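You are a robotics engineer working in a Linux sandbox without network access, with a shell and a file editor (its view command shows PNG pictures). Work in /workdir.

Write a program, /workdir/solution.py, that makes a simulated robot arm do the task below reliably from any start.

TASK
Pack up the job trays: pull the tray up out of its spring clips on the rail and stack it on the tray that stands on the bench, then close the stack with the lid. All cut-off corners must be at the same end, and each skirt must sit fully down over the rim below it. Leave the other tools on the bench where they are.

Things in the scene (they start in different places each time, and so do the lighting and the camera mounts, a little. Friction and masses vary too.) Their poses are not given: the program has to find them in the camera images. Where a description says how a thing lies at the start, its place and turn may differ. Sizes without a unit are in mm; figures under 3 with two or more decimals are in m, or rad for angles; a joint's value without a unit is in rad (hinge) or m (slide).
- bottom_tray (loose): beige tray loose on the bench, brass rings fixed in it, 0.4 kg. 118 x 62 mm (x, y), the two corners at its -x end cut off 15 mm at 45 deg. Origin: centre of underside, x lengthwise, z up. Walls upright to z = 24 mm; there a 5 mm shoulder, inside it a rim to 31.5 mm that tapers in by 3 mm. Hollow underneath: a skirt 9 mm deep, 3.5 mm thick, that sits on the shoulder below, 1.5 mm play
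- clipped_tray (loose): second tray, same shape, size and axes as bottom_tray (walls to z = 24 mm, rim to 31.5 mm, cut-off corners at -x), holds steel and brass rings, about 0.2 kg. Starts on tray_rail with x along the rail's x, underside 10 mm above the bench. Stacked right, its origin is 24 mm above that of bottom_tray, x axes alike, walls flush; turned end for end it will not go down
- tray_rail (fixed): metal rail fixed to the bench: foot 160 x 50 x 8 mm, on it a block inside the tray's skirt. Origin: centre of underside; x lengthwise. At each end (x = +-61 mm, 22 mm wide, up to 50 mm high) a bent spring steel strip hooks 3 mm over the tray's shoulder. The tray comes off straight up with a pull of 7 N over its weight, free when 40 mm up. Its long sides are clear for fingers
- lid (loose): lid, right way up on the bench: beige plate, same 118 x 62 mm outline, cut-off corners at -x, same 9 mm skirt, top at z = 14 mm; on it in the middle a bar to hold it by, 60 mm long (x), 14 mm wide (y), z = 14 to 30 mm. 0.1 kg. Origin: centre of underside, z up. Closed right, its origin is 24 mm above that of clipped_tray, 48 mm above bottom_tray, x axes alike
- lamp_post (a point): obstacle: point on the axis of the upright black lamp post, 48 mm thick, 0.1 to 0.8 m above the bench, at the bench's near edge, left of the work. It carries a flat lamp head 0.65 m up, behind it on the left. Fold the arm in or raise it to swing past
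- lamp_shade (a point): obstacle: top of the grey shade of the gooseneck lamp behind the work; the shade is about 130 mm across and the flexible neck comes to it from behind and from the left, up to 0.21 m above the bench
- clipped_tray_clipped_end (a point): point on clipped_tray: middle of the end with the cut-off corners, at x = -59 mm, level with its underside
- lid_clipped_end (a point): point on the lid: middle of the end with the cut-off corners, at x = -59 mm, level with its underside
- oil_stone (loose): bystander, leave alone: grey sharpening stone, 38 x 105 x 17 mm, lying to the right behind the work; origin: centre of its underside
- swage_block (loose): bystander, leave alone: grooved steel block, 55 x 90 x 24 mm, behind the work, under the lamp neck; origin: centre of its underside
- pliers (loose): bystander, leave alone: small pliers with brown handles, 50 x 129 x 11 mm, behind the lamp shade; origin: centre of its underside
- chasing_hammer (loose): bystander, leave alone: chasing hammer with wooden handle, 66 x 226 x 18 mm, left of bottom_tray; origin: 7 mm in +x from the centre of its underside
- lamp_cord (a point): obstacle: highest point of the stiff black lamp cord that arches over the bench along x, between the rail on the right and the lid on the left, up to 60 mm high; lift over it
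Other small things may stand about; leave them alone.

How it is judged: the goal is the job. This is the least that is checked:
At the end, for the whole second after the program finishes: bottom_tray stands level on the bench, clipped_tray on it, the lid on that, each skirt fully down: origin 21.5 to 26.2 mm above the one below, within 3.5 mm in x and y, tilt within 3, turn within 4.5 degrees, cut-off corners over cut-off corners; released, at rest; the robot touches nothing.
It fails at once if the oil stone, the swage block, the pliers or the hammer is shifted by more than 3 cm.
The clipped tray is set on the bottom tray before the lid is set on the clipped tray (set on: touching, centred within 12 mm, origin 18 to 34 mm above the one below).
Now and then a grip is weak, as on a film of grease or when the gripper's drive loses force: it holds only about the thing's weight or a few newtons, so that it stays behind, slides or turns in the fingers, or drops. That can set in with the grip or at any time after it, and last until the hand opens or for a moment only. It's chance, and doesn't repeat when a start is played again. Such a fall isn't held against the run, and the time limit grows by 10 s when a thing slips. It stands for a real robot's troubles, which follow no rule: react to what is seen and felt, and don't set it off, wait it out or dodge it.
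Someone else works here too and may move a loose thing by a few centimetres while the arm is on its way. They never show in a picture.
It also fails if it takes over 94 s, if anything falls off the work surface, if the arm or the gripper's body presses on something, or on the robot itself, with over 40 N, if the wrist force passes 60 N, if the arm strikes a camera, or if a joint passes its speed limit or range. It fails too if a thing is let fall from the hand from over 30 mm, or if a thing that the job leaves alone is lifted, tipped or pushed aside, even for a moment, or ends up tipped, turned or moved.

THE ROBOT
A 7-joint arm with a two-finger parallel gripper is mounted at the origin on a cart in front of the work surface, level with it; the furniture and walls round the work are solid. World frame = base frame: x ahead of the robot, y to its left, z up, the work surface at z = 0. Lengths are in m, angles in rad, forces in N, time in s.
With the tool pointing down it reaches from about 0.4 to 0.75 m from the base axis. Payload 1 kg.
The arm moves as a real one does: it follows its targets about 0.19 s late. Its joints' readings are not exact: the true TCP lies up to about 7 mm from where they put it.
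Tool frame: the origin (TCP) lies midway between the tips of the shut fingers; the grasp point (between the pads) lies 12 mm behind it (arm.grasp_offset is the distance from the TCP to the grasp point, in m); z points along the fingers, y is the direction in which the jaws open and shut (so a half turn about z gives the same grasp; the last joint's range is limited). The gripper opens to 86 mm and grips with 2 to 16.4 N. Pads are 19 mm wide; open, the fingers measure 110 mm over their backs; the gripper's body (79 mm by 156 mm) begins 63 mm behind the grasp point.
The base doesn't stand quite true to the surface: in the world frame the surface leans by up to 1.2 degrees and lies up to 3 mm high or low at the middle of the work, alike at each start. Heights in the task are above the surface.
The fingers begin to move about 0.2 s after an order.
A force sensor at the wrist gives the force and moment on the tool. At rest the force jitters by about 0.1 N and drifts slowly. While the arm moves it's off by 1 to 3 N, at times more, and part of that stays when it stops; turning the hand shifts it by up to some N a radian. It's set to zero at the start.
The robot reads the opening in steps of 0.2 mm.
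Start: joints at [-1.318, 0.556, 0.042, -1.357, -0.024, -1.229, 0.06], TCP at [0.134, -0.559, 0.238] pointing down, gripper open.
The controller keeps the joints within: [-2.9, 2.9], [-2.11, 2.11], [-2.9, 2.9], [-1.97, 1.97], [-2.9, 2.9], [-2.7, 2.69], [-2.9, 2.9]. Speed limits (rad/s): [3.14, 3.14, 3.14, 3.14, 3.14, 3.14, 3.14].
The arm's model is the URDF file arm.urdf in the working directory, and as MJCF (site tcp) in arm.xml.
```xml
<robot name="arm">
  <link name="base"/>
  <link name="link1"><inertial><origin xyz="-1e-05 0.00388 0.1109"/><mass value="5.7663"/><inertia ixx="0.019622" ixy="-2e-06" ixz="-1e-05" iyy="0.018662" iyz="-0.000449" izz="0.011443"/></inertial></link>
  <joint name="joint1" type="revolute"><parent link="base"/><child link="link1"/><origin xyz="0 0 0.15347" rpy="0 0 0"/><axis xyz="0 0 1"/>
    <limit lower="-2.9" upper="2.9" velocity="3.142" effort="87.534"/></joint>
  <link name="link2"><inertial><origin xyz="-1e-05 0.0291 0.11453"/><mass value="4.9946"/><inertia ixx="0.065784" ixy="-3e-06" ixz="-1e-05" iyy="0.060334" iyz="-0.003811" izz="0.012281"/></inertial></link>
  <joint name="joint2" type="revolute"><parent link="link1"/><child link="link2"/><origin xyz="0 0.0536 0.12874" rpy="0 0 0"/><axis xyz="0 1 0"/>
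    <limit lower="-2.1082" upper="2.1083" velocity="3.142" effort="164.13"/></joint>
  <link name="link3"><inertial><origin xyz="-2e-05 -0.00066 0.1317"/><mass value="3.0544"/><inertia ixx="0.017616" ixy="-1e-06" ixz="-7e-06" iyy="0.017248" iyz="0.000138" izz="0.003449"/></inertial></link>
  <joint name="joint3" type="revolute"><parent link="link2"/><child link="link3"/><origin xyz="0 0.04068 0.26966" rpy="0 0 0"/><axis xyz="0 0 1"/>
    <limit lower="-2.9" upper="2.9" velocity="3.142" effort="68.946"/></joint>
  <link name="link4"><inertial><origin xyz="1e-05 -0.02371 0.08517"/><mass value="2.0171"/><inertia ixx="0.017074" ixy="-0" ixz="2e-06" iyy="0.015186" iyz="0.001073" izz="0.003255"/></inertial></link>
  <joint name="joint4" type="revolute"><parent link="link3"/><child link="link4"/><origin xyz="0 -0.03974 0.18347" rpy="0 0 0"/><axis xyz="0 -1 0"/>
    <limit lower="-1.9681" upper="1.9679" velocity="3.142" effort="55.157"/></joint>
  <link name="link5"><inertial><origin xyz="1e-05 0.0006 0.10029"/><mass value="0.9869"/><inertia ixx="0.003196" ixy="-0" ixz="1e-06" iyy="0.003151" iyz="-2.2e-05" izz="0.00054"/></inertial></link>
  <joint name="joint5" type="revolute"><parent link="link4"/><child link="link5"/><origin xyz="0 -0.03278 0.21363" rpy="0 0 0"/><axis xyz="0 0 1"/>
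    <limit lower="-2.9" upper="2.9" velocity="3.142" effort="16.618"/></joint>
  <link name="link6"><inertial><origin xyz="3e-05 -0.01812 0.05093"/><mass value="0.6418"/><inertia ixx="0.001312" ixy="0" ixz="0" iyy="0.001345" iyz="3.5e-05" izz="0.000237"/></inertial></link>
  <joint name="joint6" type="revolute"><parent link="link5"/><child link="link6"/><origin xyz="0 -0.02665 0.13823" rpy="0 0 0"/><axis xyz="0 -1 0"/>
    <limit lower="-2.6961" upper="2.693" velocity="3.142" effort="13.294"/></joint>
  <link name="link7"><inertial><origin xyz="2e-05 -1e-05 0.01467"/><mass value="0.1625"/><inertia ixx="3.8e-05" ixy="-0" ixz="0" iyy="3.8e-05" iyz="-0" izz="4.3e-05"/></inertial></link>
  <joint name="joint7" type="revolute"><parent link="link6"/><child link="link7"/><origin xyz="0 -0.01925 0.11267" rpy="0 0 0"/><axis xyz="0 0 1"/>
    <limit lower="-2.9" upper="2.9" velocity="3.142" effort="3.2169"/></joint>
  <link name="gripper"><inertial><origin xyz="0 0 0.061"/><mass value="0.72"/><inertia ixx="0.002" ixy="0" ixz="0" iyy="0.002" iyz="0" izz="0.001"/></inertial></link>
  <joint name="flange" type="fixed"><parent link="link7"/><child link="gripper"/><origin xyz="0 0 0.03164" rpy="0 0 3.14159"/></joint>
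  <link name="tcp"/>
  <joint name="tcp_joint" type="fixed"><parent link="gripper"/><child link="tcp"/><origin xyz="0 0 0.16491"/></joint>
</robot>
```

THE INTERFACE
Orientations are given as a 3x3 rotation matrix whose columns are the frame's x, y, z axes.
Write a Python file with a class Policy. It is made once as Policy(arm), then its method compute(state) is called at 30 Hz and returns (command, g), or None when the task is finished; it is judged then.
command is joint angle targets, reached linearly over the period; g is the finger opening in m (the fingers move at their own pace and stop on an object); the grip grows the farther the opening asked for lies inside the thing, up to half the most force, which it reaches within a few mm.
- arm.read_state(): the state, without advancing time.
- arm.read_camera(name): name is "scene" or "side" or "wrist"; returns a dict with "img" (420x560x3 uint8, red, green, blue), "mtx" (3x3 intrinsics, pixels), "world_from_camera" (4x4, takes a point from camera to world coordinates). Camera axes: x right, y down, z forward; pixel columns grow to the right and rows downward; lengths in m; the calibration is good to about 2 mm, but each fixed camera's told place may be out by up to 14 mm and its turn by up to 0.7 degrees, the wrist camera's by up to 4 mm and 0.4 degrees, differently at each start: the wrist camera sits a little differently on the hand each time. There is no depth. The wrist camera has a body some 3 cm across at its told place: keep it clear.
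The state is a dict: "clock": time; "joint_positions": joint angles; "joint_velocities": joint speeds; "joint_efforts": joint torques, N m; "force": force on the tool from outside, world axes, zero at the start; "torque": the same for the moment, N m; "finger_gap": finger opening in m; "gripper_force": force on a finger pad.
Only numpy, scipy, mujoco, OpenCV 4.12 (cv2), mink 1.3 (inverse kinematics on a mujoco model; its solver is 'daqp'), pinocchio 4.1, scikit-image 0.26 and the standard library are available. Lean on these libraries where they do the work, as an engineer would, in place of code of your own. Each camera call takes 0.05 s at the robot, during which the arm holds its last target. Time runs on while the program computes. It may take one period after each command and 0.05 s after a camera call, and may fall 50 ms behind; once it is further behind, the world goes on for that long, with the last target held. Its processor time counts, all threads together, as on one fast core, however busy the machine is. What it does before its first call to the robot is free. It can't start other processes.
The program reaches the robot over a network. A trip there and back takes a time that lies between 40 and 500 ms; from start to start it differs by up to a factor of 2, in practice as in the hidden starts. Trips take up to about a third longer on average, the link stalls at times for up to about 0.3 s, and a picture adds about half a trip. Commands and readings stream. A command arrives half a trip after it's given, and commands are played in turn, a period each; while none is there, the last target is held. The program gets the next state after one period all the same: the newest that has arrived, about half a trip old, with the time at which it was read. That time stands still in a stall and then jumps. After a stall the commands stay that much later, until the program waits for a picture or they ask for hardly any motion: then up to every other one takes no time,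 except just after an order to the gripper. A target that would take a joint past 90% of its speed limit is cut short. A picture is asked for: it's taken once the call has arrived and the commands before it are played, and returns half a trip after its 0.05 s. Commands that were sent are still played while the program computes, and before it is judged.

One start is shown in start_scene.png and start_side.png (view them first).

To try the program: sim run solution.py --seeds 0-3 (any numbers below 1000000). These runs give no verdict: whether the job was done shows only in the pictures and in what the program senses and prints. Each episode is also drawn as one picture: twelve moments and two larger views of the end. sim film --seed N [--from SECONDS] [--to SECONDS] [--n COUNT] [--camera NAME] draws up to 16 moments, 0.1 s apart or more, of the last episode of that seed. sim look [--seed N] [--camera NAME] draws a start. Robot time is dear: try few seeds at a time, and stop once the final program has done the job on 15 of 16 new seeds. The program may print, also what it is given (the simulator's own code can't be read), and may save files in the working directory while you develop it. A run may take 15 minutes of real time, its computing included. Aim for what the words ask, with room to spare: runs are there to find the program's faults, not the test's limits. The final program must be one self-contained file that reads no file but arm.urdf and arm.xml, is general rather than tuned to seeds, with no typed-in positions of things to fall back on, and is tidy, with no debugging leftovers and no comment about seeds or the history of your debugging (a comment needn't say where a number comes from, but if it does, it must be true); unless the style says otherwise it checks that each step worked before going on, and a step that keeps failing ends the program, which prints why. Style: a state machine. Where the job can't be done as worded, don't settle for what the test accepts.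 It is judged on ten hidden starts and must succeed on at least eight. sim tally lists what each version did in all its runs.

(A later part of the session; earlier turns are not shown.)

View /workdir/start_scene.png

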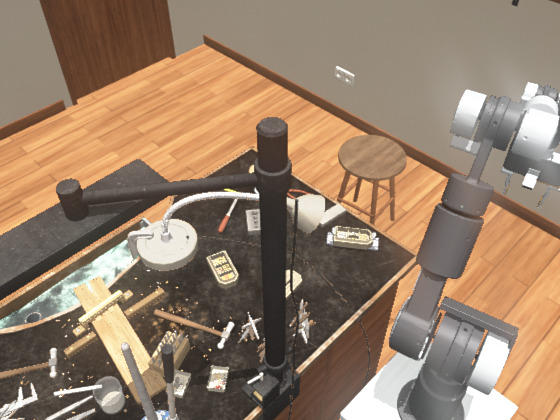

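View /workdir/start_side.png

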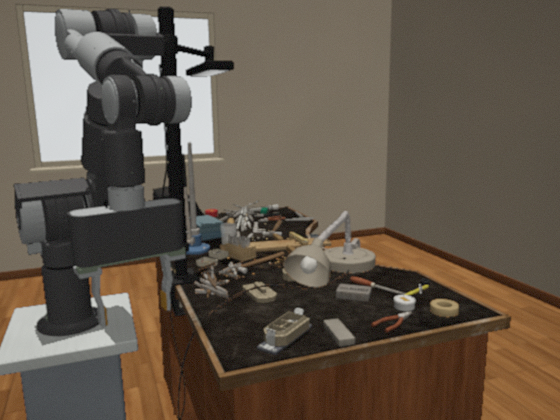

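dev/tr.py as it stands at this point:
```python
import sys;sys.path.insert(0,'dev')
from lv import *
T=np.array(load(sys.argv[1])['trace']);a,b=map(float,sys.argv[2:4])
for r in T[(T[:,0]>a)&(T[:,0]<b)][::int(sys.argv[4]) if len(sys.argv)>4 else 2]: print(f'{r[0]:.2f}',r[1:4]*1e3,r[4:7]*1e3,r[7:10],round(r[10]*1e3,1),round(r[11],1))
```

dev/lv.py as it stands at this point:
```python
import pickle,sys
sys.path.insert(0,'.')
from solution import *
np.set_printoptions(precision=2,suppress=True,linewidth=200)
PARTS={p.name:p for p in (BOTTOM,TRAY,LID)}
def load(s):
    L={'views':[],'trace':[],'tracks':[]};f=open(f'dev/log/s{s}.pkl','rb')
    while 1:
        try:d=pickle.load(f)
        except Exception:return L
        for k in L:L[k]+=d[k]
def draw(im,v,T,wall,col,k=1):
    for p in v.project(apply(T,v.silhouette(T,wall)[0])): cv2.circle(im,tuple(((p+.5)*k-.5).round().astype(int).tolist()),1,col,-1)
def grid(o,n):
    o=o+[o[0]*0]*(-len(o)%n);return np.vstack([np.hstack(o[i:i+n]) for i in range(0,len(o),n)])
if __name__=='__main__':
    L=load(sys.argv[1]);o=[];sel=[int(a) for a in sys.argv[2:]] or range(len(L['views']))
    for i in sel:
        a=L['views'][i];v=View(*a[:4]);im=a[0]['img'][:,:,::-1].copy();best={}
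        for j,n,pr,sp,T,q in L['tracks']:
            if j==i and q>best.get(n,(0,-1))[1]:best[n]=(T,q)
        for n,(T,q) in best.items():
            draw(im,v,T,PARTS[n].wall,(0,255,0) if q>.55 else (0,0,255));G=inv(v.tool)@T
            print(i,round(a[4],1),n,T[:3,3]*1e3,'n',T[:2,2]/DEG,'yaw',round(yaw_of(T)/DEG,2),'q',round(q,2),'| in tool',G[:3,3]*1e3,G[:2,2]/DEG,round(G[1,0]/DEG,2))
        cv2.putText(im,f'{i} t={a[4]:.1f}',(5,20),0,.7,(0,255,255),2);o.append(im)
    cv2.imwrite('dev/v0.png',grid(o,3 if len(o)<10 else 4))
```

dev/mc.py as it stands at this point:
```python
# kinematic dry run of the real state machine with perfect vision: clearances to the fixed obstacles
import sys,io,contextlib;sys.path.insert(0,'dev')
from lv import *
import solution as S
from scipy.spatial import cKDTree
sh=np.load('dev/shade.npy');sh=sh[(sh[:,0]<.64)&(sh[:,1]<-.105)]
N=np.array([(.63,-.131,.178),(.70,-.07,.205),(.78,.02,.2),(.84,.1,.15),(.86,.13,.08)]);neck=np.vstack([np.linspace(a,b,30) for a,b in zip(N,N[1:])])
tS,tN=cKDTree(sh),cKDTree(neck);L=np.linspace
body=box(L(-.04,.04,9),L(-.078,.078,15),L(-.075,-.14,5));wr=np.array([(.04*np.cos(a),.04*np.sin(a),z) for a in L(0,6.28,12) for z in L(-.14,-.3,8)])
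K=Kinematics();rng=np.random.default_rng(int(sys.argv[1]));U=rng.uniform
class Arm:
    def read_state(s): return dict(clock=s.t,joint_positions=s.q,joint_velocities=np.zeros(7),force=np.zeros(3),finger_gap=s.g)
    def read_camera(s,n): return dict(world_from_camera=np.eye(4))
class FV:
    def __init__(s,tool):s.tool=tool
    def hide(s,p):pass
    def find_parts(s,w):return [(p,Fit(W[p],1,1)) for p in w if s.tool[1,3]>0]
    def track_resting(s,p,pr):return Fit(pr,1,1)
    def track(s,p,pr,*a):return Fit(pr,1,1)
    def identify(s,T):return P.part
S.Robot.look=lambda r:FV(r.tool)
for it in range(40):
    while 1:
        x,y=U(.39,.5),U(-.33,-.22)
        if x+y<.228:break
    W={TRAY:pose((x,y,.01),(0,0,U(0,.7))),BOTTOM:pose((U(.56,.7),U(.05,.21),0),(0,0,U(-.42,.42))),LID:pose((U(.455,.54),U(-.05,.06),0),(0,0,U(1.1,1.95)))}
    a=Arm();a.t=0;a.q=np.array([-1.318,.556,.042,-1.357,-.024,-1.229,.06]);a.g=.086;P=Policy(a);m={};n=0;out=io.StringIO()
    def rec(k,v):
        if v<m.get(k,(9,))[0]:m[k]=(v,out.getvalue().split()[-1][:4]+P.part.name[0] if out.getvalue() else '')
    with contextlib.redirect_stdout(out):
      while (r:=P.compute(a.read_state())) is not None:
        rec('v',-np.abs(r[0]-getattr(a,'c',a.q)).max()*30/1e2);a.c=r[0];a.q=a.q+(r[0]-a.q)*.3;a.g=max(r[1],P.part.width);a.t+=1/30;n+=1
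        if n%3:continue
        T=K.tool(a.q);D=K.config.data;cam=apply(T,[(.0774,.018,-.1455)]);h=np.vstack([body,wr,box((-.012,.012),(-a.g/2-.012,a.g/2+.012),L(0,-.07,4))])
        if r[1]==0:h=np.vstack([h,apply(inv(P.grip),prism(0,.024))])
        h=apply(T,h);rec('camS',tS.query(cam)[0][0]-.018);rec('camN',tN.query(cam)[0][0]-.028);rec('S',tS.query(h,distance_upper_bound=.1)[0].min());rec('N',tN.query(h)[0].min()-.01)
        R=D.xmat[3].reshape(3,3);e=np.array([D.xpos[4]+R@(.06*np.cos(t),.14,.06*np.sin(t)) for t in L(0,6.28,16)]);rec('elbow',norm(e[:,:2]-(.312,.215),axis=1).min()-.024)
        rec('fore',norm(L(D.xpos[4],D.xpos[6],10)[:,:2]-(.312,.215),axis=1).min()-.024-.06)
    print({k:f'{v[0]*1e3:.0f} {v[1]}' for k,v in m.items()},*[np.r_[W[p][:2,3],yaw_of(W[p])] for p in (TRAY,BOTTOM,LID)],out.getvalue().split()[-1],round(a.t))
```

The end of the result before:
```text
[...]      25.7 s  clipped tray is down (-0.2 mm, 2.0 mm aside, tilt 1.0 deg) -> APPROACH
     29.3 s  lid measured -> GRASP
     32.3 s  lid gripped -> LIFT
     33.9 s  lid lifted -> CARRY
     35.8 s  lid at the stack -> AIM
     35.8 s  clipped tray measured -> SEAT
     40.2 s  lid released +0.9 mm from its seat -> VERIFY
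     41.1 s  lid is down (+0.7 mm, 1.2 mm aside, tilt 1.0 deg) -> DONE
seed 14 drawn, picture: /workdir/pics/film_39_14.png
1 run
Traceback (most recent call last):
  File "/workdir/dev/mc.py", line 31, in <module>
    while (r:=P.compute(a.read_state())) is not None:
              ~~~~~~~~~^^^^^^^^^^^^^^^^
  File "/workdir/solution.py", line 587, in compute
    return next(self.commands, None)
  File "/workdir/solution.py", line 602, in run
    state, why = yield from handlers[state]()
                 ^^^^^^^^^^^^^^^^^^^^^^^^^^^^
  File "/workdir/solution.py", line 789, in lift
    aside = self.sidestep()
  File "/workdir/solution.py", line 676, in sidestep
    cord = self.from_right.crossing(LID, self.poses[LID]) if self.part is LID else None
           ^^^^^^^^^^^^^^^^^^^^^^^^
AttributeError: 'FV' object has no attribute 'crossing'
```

```bash
cd /workdir; sed -i 's/    def hide(s,p):pass/    def hide(s,p):pass\n    def crossing(s,*a):pass/' dev/mc.py; python3 dev/tr.py 35 33.2 36.6 3; python3 dev/lv.py 35 1 9 10 11 12 13; cp dev/v0.png dev/v1.png; python3 dev/lv.py 13 14 15 16 19 20 21 22 23 25; python3 dev/tr.py 13 59 62.5 6
```

View /workdir/dev/v1.png

View /workdir/dev/v0.png

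```text
33.21 [527.54  -2.52  36.32] [527.58  -2.47  20.26] [0.51 1.81 0.15] 44.0 0.0
33.31 [527.44  -2.72  30.2 ] [527.58  -2.52  17.08] [-0.12  2.24 -0.32] 44.0 0.0
33.41 [527.34  -2.89  24.62] [527.59  -2.54  15.62] [0.61 2.34 0.5 ] 44.0 0.0
33.51 [527.3   -3.02  20.25] [527.59  -2.55  15.38] [ 0.34  1.1  -0.08] 44.0 0.0
33.61 [527.33  -3.12  17.46] [527.59  -2.55  15.38] [ 0.35  1.98 -0.53] 44.0 0.0
33.71 [527.44  -3.15  16.17] [527.59  -2.55  15.38] [ 0.27  1.74 -0.65] 44.0 0.0
33.81 [527.59  -3.19  15.78] [527.59  -2.55  15.38] [ 0.25  1.92 -0.11] 44.0 0.0
33.91 [527.63  -3.18  15.65] [527.59  -2.55  15.38] [ 0.6   2.28 -0.13] 44.0 0.0
34.01 [527.6   -3.2   15.56] [527.59  -2.55  15.38] [ 0.35  1.89 -0.08] 44.0 0.0
34.11 [527.56  -3.19  15.5 ] [527.59  -2.55  15.38] [0.39 2.16 0.06] 34.1 0.0
34.21 [527.52  -3.19  15.45] [527.59  -2.55  15.38] [ 0.37  2.16 -0.11] 16.9 0.0
34.31 [527.57  -3.21  15.45] [527.59  -2.55  15.38] [0.3  2.1  0.25] 13.9 8.2
34.41 [527.57  -3.21  15.45] [527.59  -2.55  15.38] [0.48 1.95 0.13] 13.9 7.8
34.51 [527.57  -3.21  15.45] [527.6   -2.52  15.61] [0.24 1.8  0.4 ] 13.9 7.6
34.61 [527.57  -3.21  15.45] [527.51  -2.39  18.03] [0.29 1.95 0.23] 13.9 7.6
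34.71 [527.56  -3.21  15.44] [527.77  -2.52  21.76] [0.24 2.   0.14] 13.9 7.6
34.81 [527.56  -3.22  15.45] [528.65   0.82  23.94] [ 0.82  2.02 -0.03] 13.9 7.6
34.91 [525.81  -3.07  15.5 ] [528.25   6.61  24.04] [ 0.4   2.08 -0.51] 13.9 7.6
35.01 [525.85  -1.24  18.09] [527.66   9.82  23.45] [ 0.12  1.36 -0.91] 13.9 7.6
35.11 [528.48   2.87  21.66] [527.59  10.12  23.42] [-0.08  1.73 -0.35] 13.9 7.6
35.21 [527.71   7.13  22.54] [527.59  10.12  25.33] [ 0.33  1.64 -0.65] 13.7 7.6
35.31 [527.44   9.13  22.88] [527.59  10.12  30.81] [ 0.69  1.75 -0.87] 13.7 7.6
35.41 [527.32   9.67  23.7 ] [527.58  10.12  37.94] [ 0.68  1.58 -0.79] 13.7 7.6
35.51 [527.2    9.74  26.87] [527.59  10.12  41.96] [0.52 1.68 0.12] 8.2 0.2
35.61 [525.35   9.37  31.74] [527.59  10.12  41.96] [ 0.16  1.34 -1.18] 1.0 0.0
35.71 [524.9    9.58  37.28] [527.59  10.12  41.96] [-0.29  1.75  0.61] 0.5 0.0
35.81 [526.13   9.79  40.29] [527.59  10.12  41.96] [0.19 1.89 0.11] 0.5 0.0
35.91 [526.43   9.83  41.12] [527.59  10.12  41.96] [ 0.42  1.67 -0.31] 0.5 0.0
36.01 [526.74   9.98  41.4 ] [527.59  10.12  41.96] [ 0.57  2.   -0.43] 0.5 0.0
36.11 [527.03   9.93  41.58] [527.59  10.12  41.96] [ 0.33  1.63 -0.14] 0.5 0.0
36.21 [527.23  10.06  41.71] [527.59  10.12  41.96] [ 0.69  1.89 -0.26] 0.5 0.0
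36.31 [527.37   9.97  41.82] [527.59  10.12  41.96] [ 0.75  1.76 -0.29] 0.5 0.0
36.41 [527.44  10.07  41.87] [527.59  10.12  41.96] [0.37 2.05 0.28] 0.5 0.0
36.51 [527.49   9.99  41.92] [527.59  10.12  41.96] [0.56 1.77 0.  ] 0.5 0.0
1 1.9 clipped tray [ 472.45 -256.73    7.04] n [ 0.36 -0.07] yaw 42.56 q 0.88 | in tool [ 37.41 -28.19 263.12] [ 0.36 -0.21] -55.12
1 1.9 lid [532.3    0.58  -1.1 ] n [-0.01  0.1 ] yaw 59.65 q 0.96 | in tool [ -46.44 -278.7   271.56] [-0.05 -0.15] -57.28
9 31.3 lid [526.75  -3.33  -2.32] n [0.15 0.28] yaw 59.47 q 0.98 | in tool [-15.06  -0.87  88.48] [6.47 0.18] 0.08
10 32.2 lid [526.93  -3.76  -2.18] n [0.07 0.45] yaw 59.43 q 1.0 | in tool [-7.88  0.4  55.38] [ 6.13 -0.14] 0.08
11 38.0 lid [524.13   7.08  -2.47] n [-0.    0.43] yaw 59.77 q 1.0 | in tool [-3.67 -8.3  88.7 ] [6.01 0.01] -0.29
12 39.0 lid [524.16   6.51  -2.33] n [-0.01  0.46] yaw 59.78 q 1.0 | in tool [-7.29 -0.14 55.47] [6.02 0.01] -0.05
13 43.6 lid [523.83   5.83  75.99] n [0.07 0.12] yaw 59.93 q 1.0 | in tool [-4.14 -0.06 17.19] [6.15 0.08] -0.13
14 44.1 lid [530.11 148.01  24.89] n [25.17 -1.98] yaw 174.2 q 0.95 | in tool [   1.18 -224.35  246.17] [25.29 -1.78] 2.4
15 52.9 lid [529.44 147.18  27.48] n [24.55 -2.95] yaw 175.74 q 0.95 | in tool [-66.17 -76.6  242.8 ] [23.95  5.99] -10.44
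16 57.2 lid [525.78 146.53  27.69] n [27.69 -0.84] yaw 176.58 q 0.93 | in tool [-7.29 -1.38 89.95] [2.55 2.41] -0.64
19 64.4 lid [526.35 146.26  27.06] n [28.32 -1.07] yaw 176.52 q 0.97 | in tool [-7.17 -0.12 55.09] [ 6.02 -0.5 ] 0.07
20 69.8 lid [526.3  146.46  27.28] n [28.31 -0.64] yaw 176.62 q 0.95 | in tool [-10.37   0.85  86.66] [6.04 0.44] -0.09
21 70.7 lid [526.35 146.26  27.1 ] n [28.53 -1.02] yaw 176.46 q 0.98 | in tool [-6.83 -0.05 55.19] [ 5.75 -0.31] 0.09
22 75.8 lid [526.26 146.46  27.32] n [28.32 -0.67] yaw 176.58 q 0.95 | in tool [-10.46   0.24  86.23] [6.29 0.32] -0.05
23 76.9 lid [526.34 146.24  27.04] n [28.54 -0.95] yaw 176.48 q 0.98 | in tool [-7.05 -0.41 55.41] [ 5.72 -0.25] 0.08
59.01 [550.5  145.67  75.84] [548.38 145.83  70.93] [ 4.57  1.73 -0.7 ] 45.2 0.0
59.21 [549.38 147.11  72.7 ] [545.46 145.87  65.37] [ 4.51  1.09 -0.68] 44.0 0.0
59.41 [546.56 146.02  67.26] [542.06 145.92  58.9 ] [ 4.07  1.25 -0.79] 44.0 0.0
59.61 [543.16 146.12  60.99] [538.76 145.96  52.63] [ 4.34  1.81 -0.64] 44.0 0.0
59.81 [539.79 146.12  54.62] [536.1  146.    47.56] [ 4.7   0.56 -1.29] 44.0 0.0
60.01 [536.94 146.12  49.18] [534.43 146.03  44.38] [ 4.66  1.13 -0.5 ] 44.0 0.0
60.21 [534.96 146.12  45.43] [533.79 146.04  43.16] [ 4.21  1.3  -0.8 ] 44.0 0.0
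60.41 [534.   146.15  43.61] [533.74 146.04  43.06] [ 4.38  1.43 -1.15] 44.0 0.0
60.61 [533.79 146.16  43.17] [533.74 146.04  43.06] [ 4.17  1.67 -1.15] 44.0 0.0
60.81 [533.74 146.15  43.09] [533.74 146.04  43.06] [ 4.08  1.33 -1.16] 44.0 0.0
61.01 [533.72 146.15  43.07] [533.74 146.04  43.06] [ 4.06  1.47 -1.13] 18.4 0.0
61.21 [533.71 146.16  43.06] [533.74 146.04  43.06] [ 4.11  1.4  -0.82] 0.5 0.0
61.41 [533.71 146.15  43.06] [533.74 146.04  43.06] [ 4.24  1.41 -0.89] 0.5 0.0
61.61 [533.71 146.15  43.07] [533.74 146.04  43.06] [ 4.08  1.55 -0.88] 0.5 0.0
61.81 [533.71 146.15  43.06] [533.74 146.04  43.06] [ 4.13  1.36 -0.84] 14.4 0.0
62.01 [533.71 146.15  43.06] [533.74 146.04  43.06] [ 3.95  1.26 -0.98] 42.5 0.0
62.21 [533.71 146.16  43.06] [533.74 146.04  43.06] [ 4.04  1.5  -0.91] 44.0 0.0
62.41 [533.71 146.16  43.06] [536.39 145.95  47.75] [ 4.34  1.51 -0.8 ] 44.0 0.0
Traceback (most recent call last):
  File "/workdir/dev/lv.py", line 19, in <module>
    a=L['views'][i];v=View(*a[:4]);im=a[0]['img'][:,:,::-1].copy();best={}
      ~~~~~~~~~~^^^
IndexError: list index out of range
```

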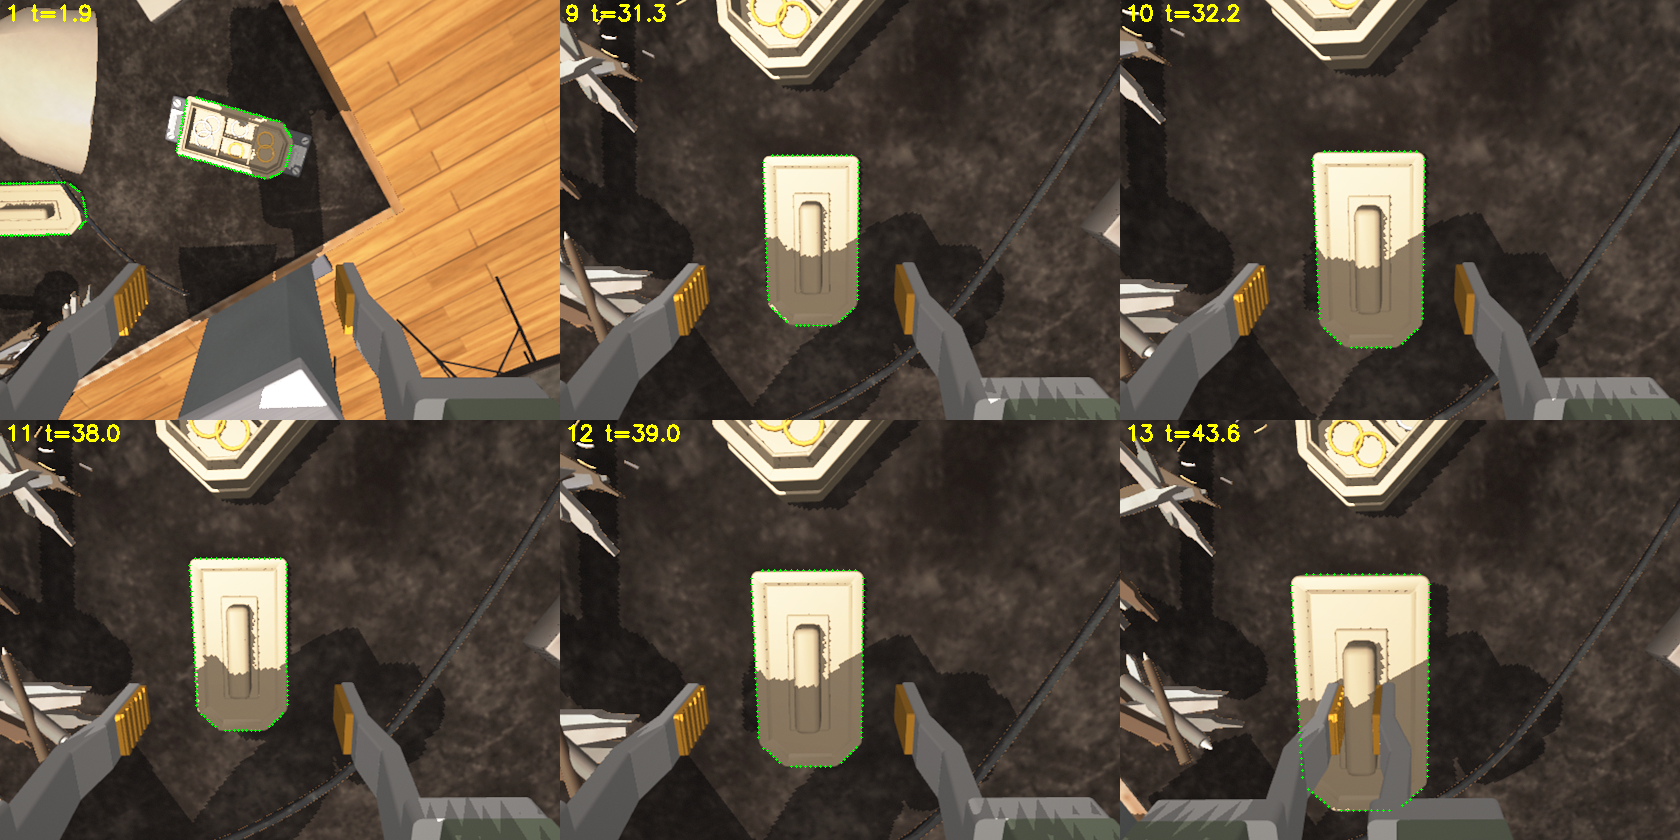

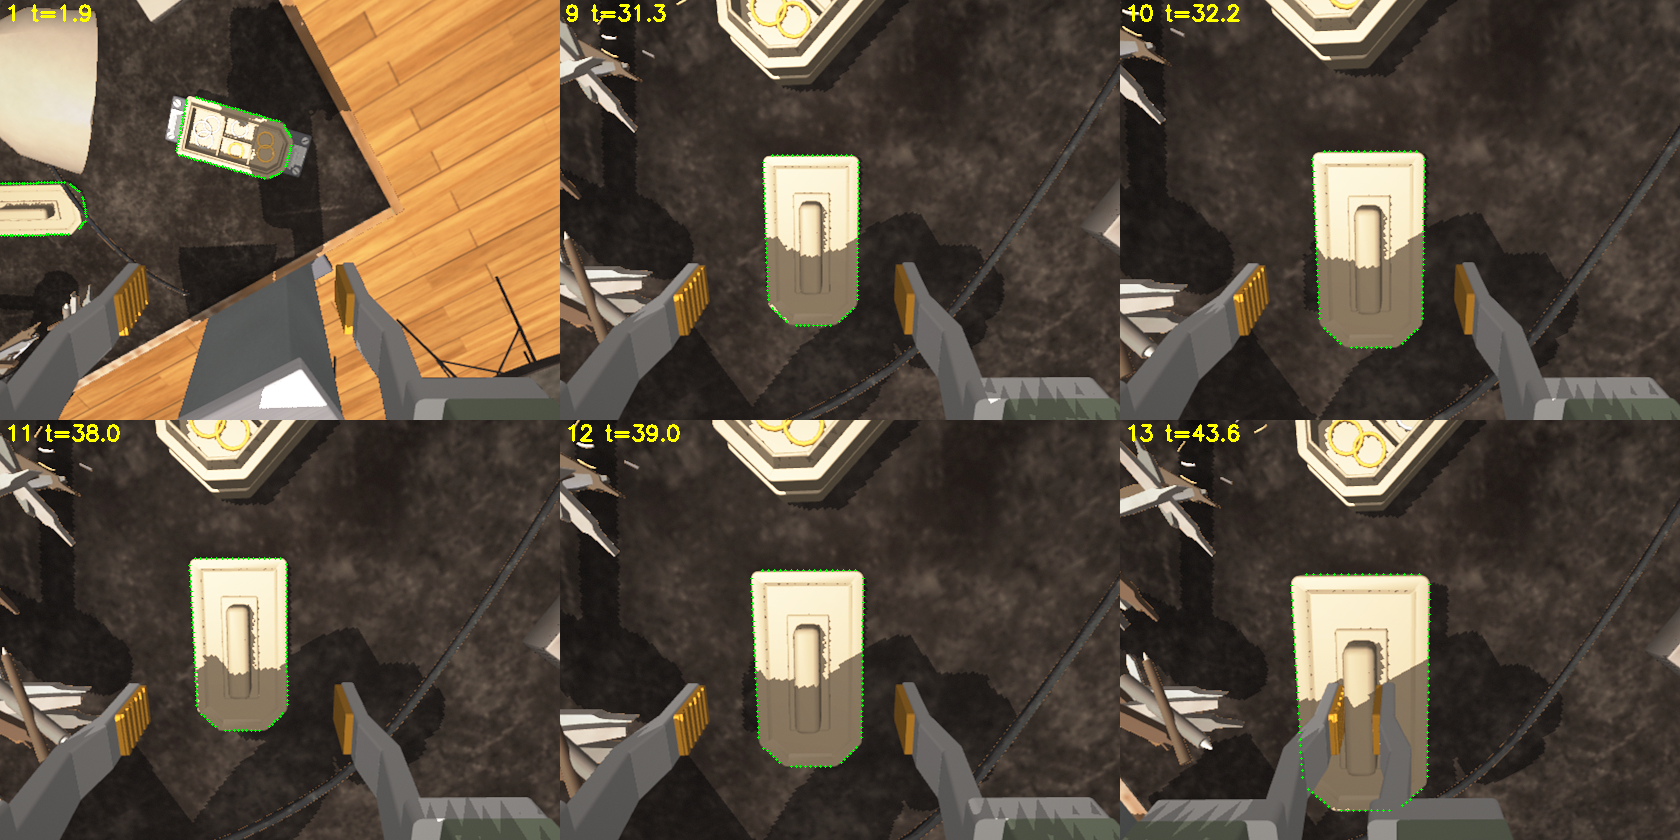

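```bash
cd /workdir; python3 dev/lv.py 13 11 14 19 >/dev/null; cp dev/v0.png dev/v1.png; python3 dev/lv.py 12 6 9 11; python3 -c "
import cv2,numpy as np;cv2.imwrite('dev/v0.png',np.vstack([cv2.imread('dev/v1.png'),cv2.imread('dev/v0.png')]))"
```

View /workdir/dev/v0.png

```text
6 17.8 clipped tray [604.54 197.08  84.92] n [12.58 -0.16] yaw -0.92 q 0.94 | in tool [-3.63  0.03  3.45] [12.58 -0.03] -0.07
6 17.8 bottom tray [658.82 193.14  -4.84] n [0.01 0.01] yaw -1.14 q 0.96 | in tool [50.7   3.   93.22] [0.02 0.02] 0.15
11 30.2 clipped tray [579.07 206.28   9.83] n [-15.21   4.31] yaw -14.9 q 0.96 | in tool [ 0.96 -0.19 42.33] [-1.8   1.12] -0.04
```

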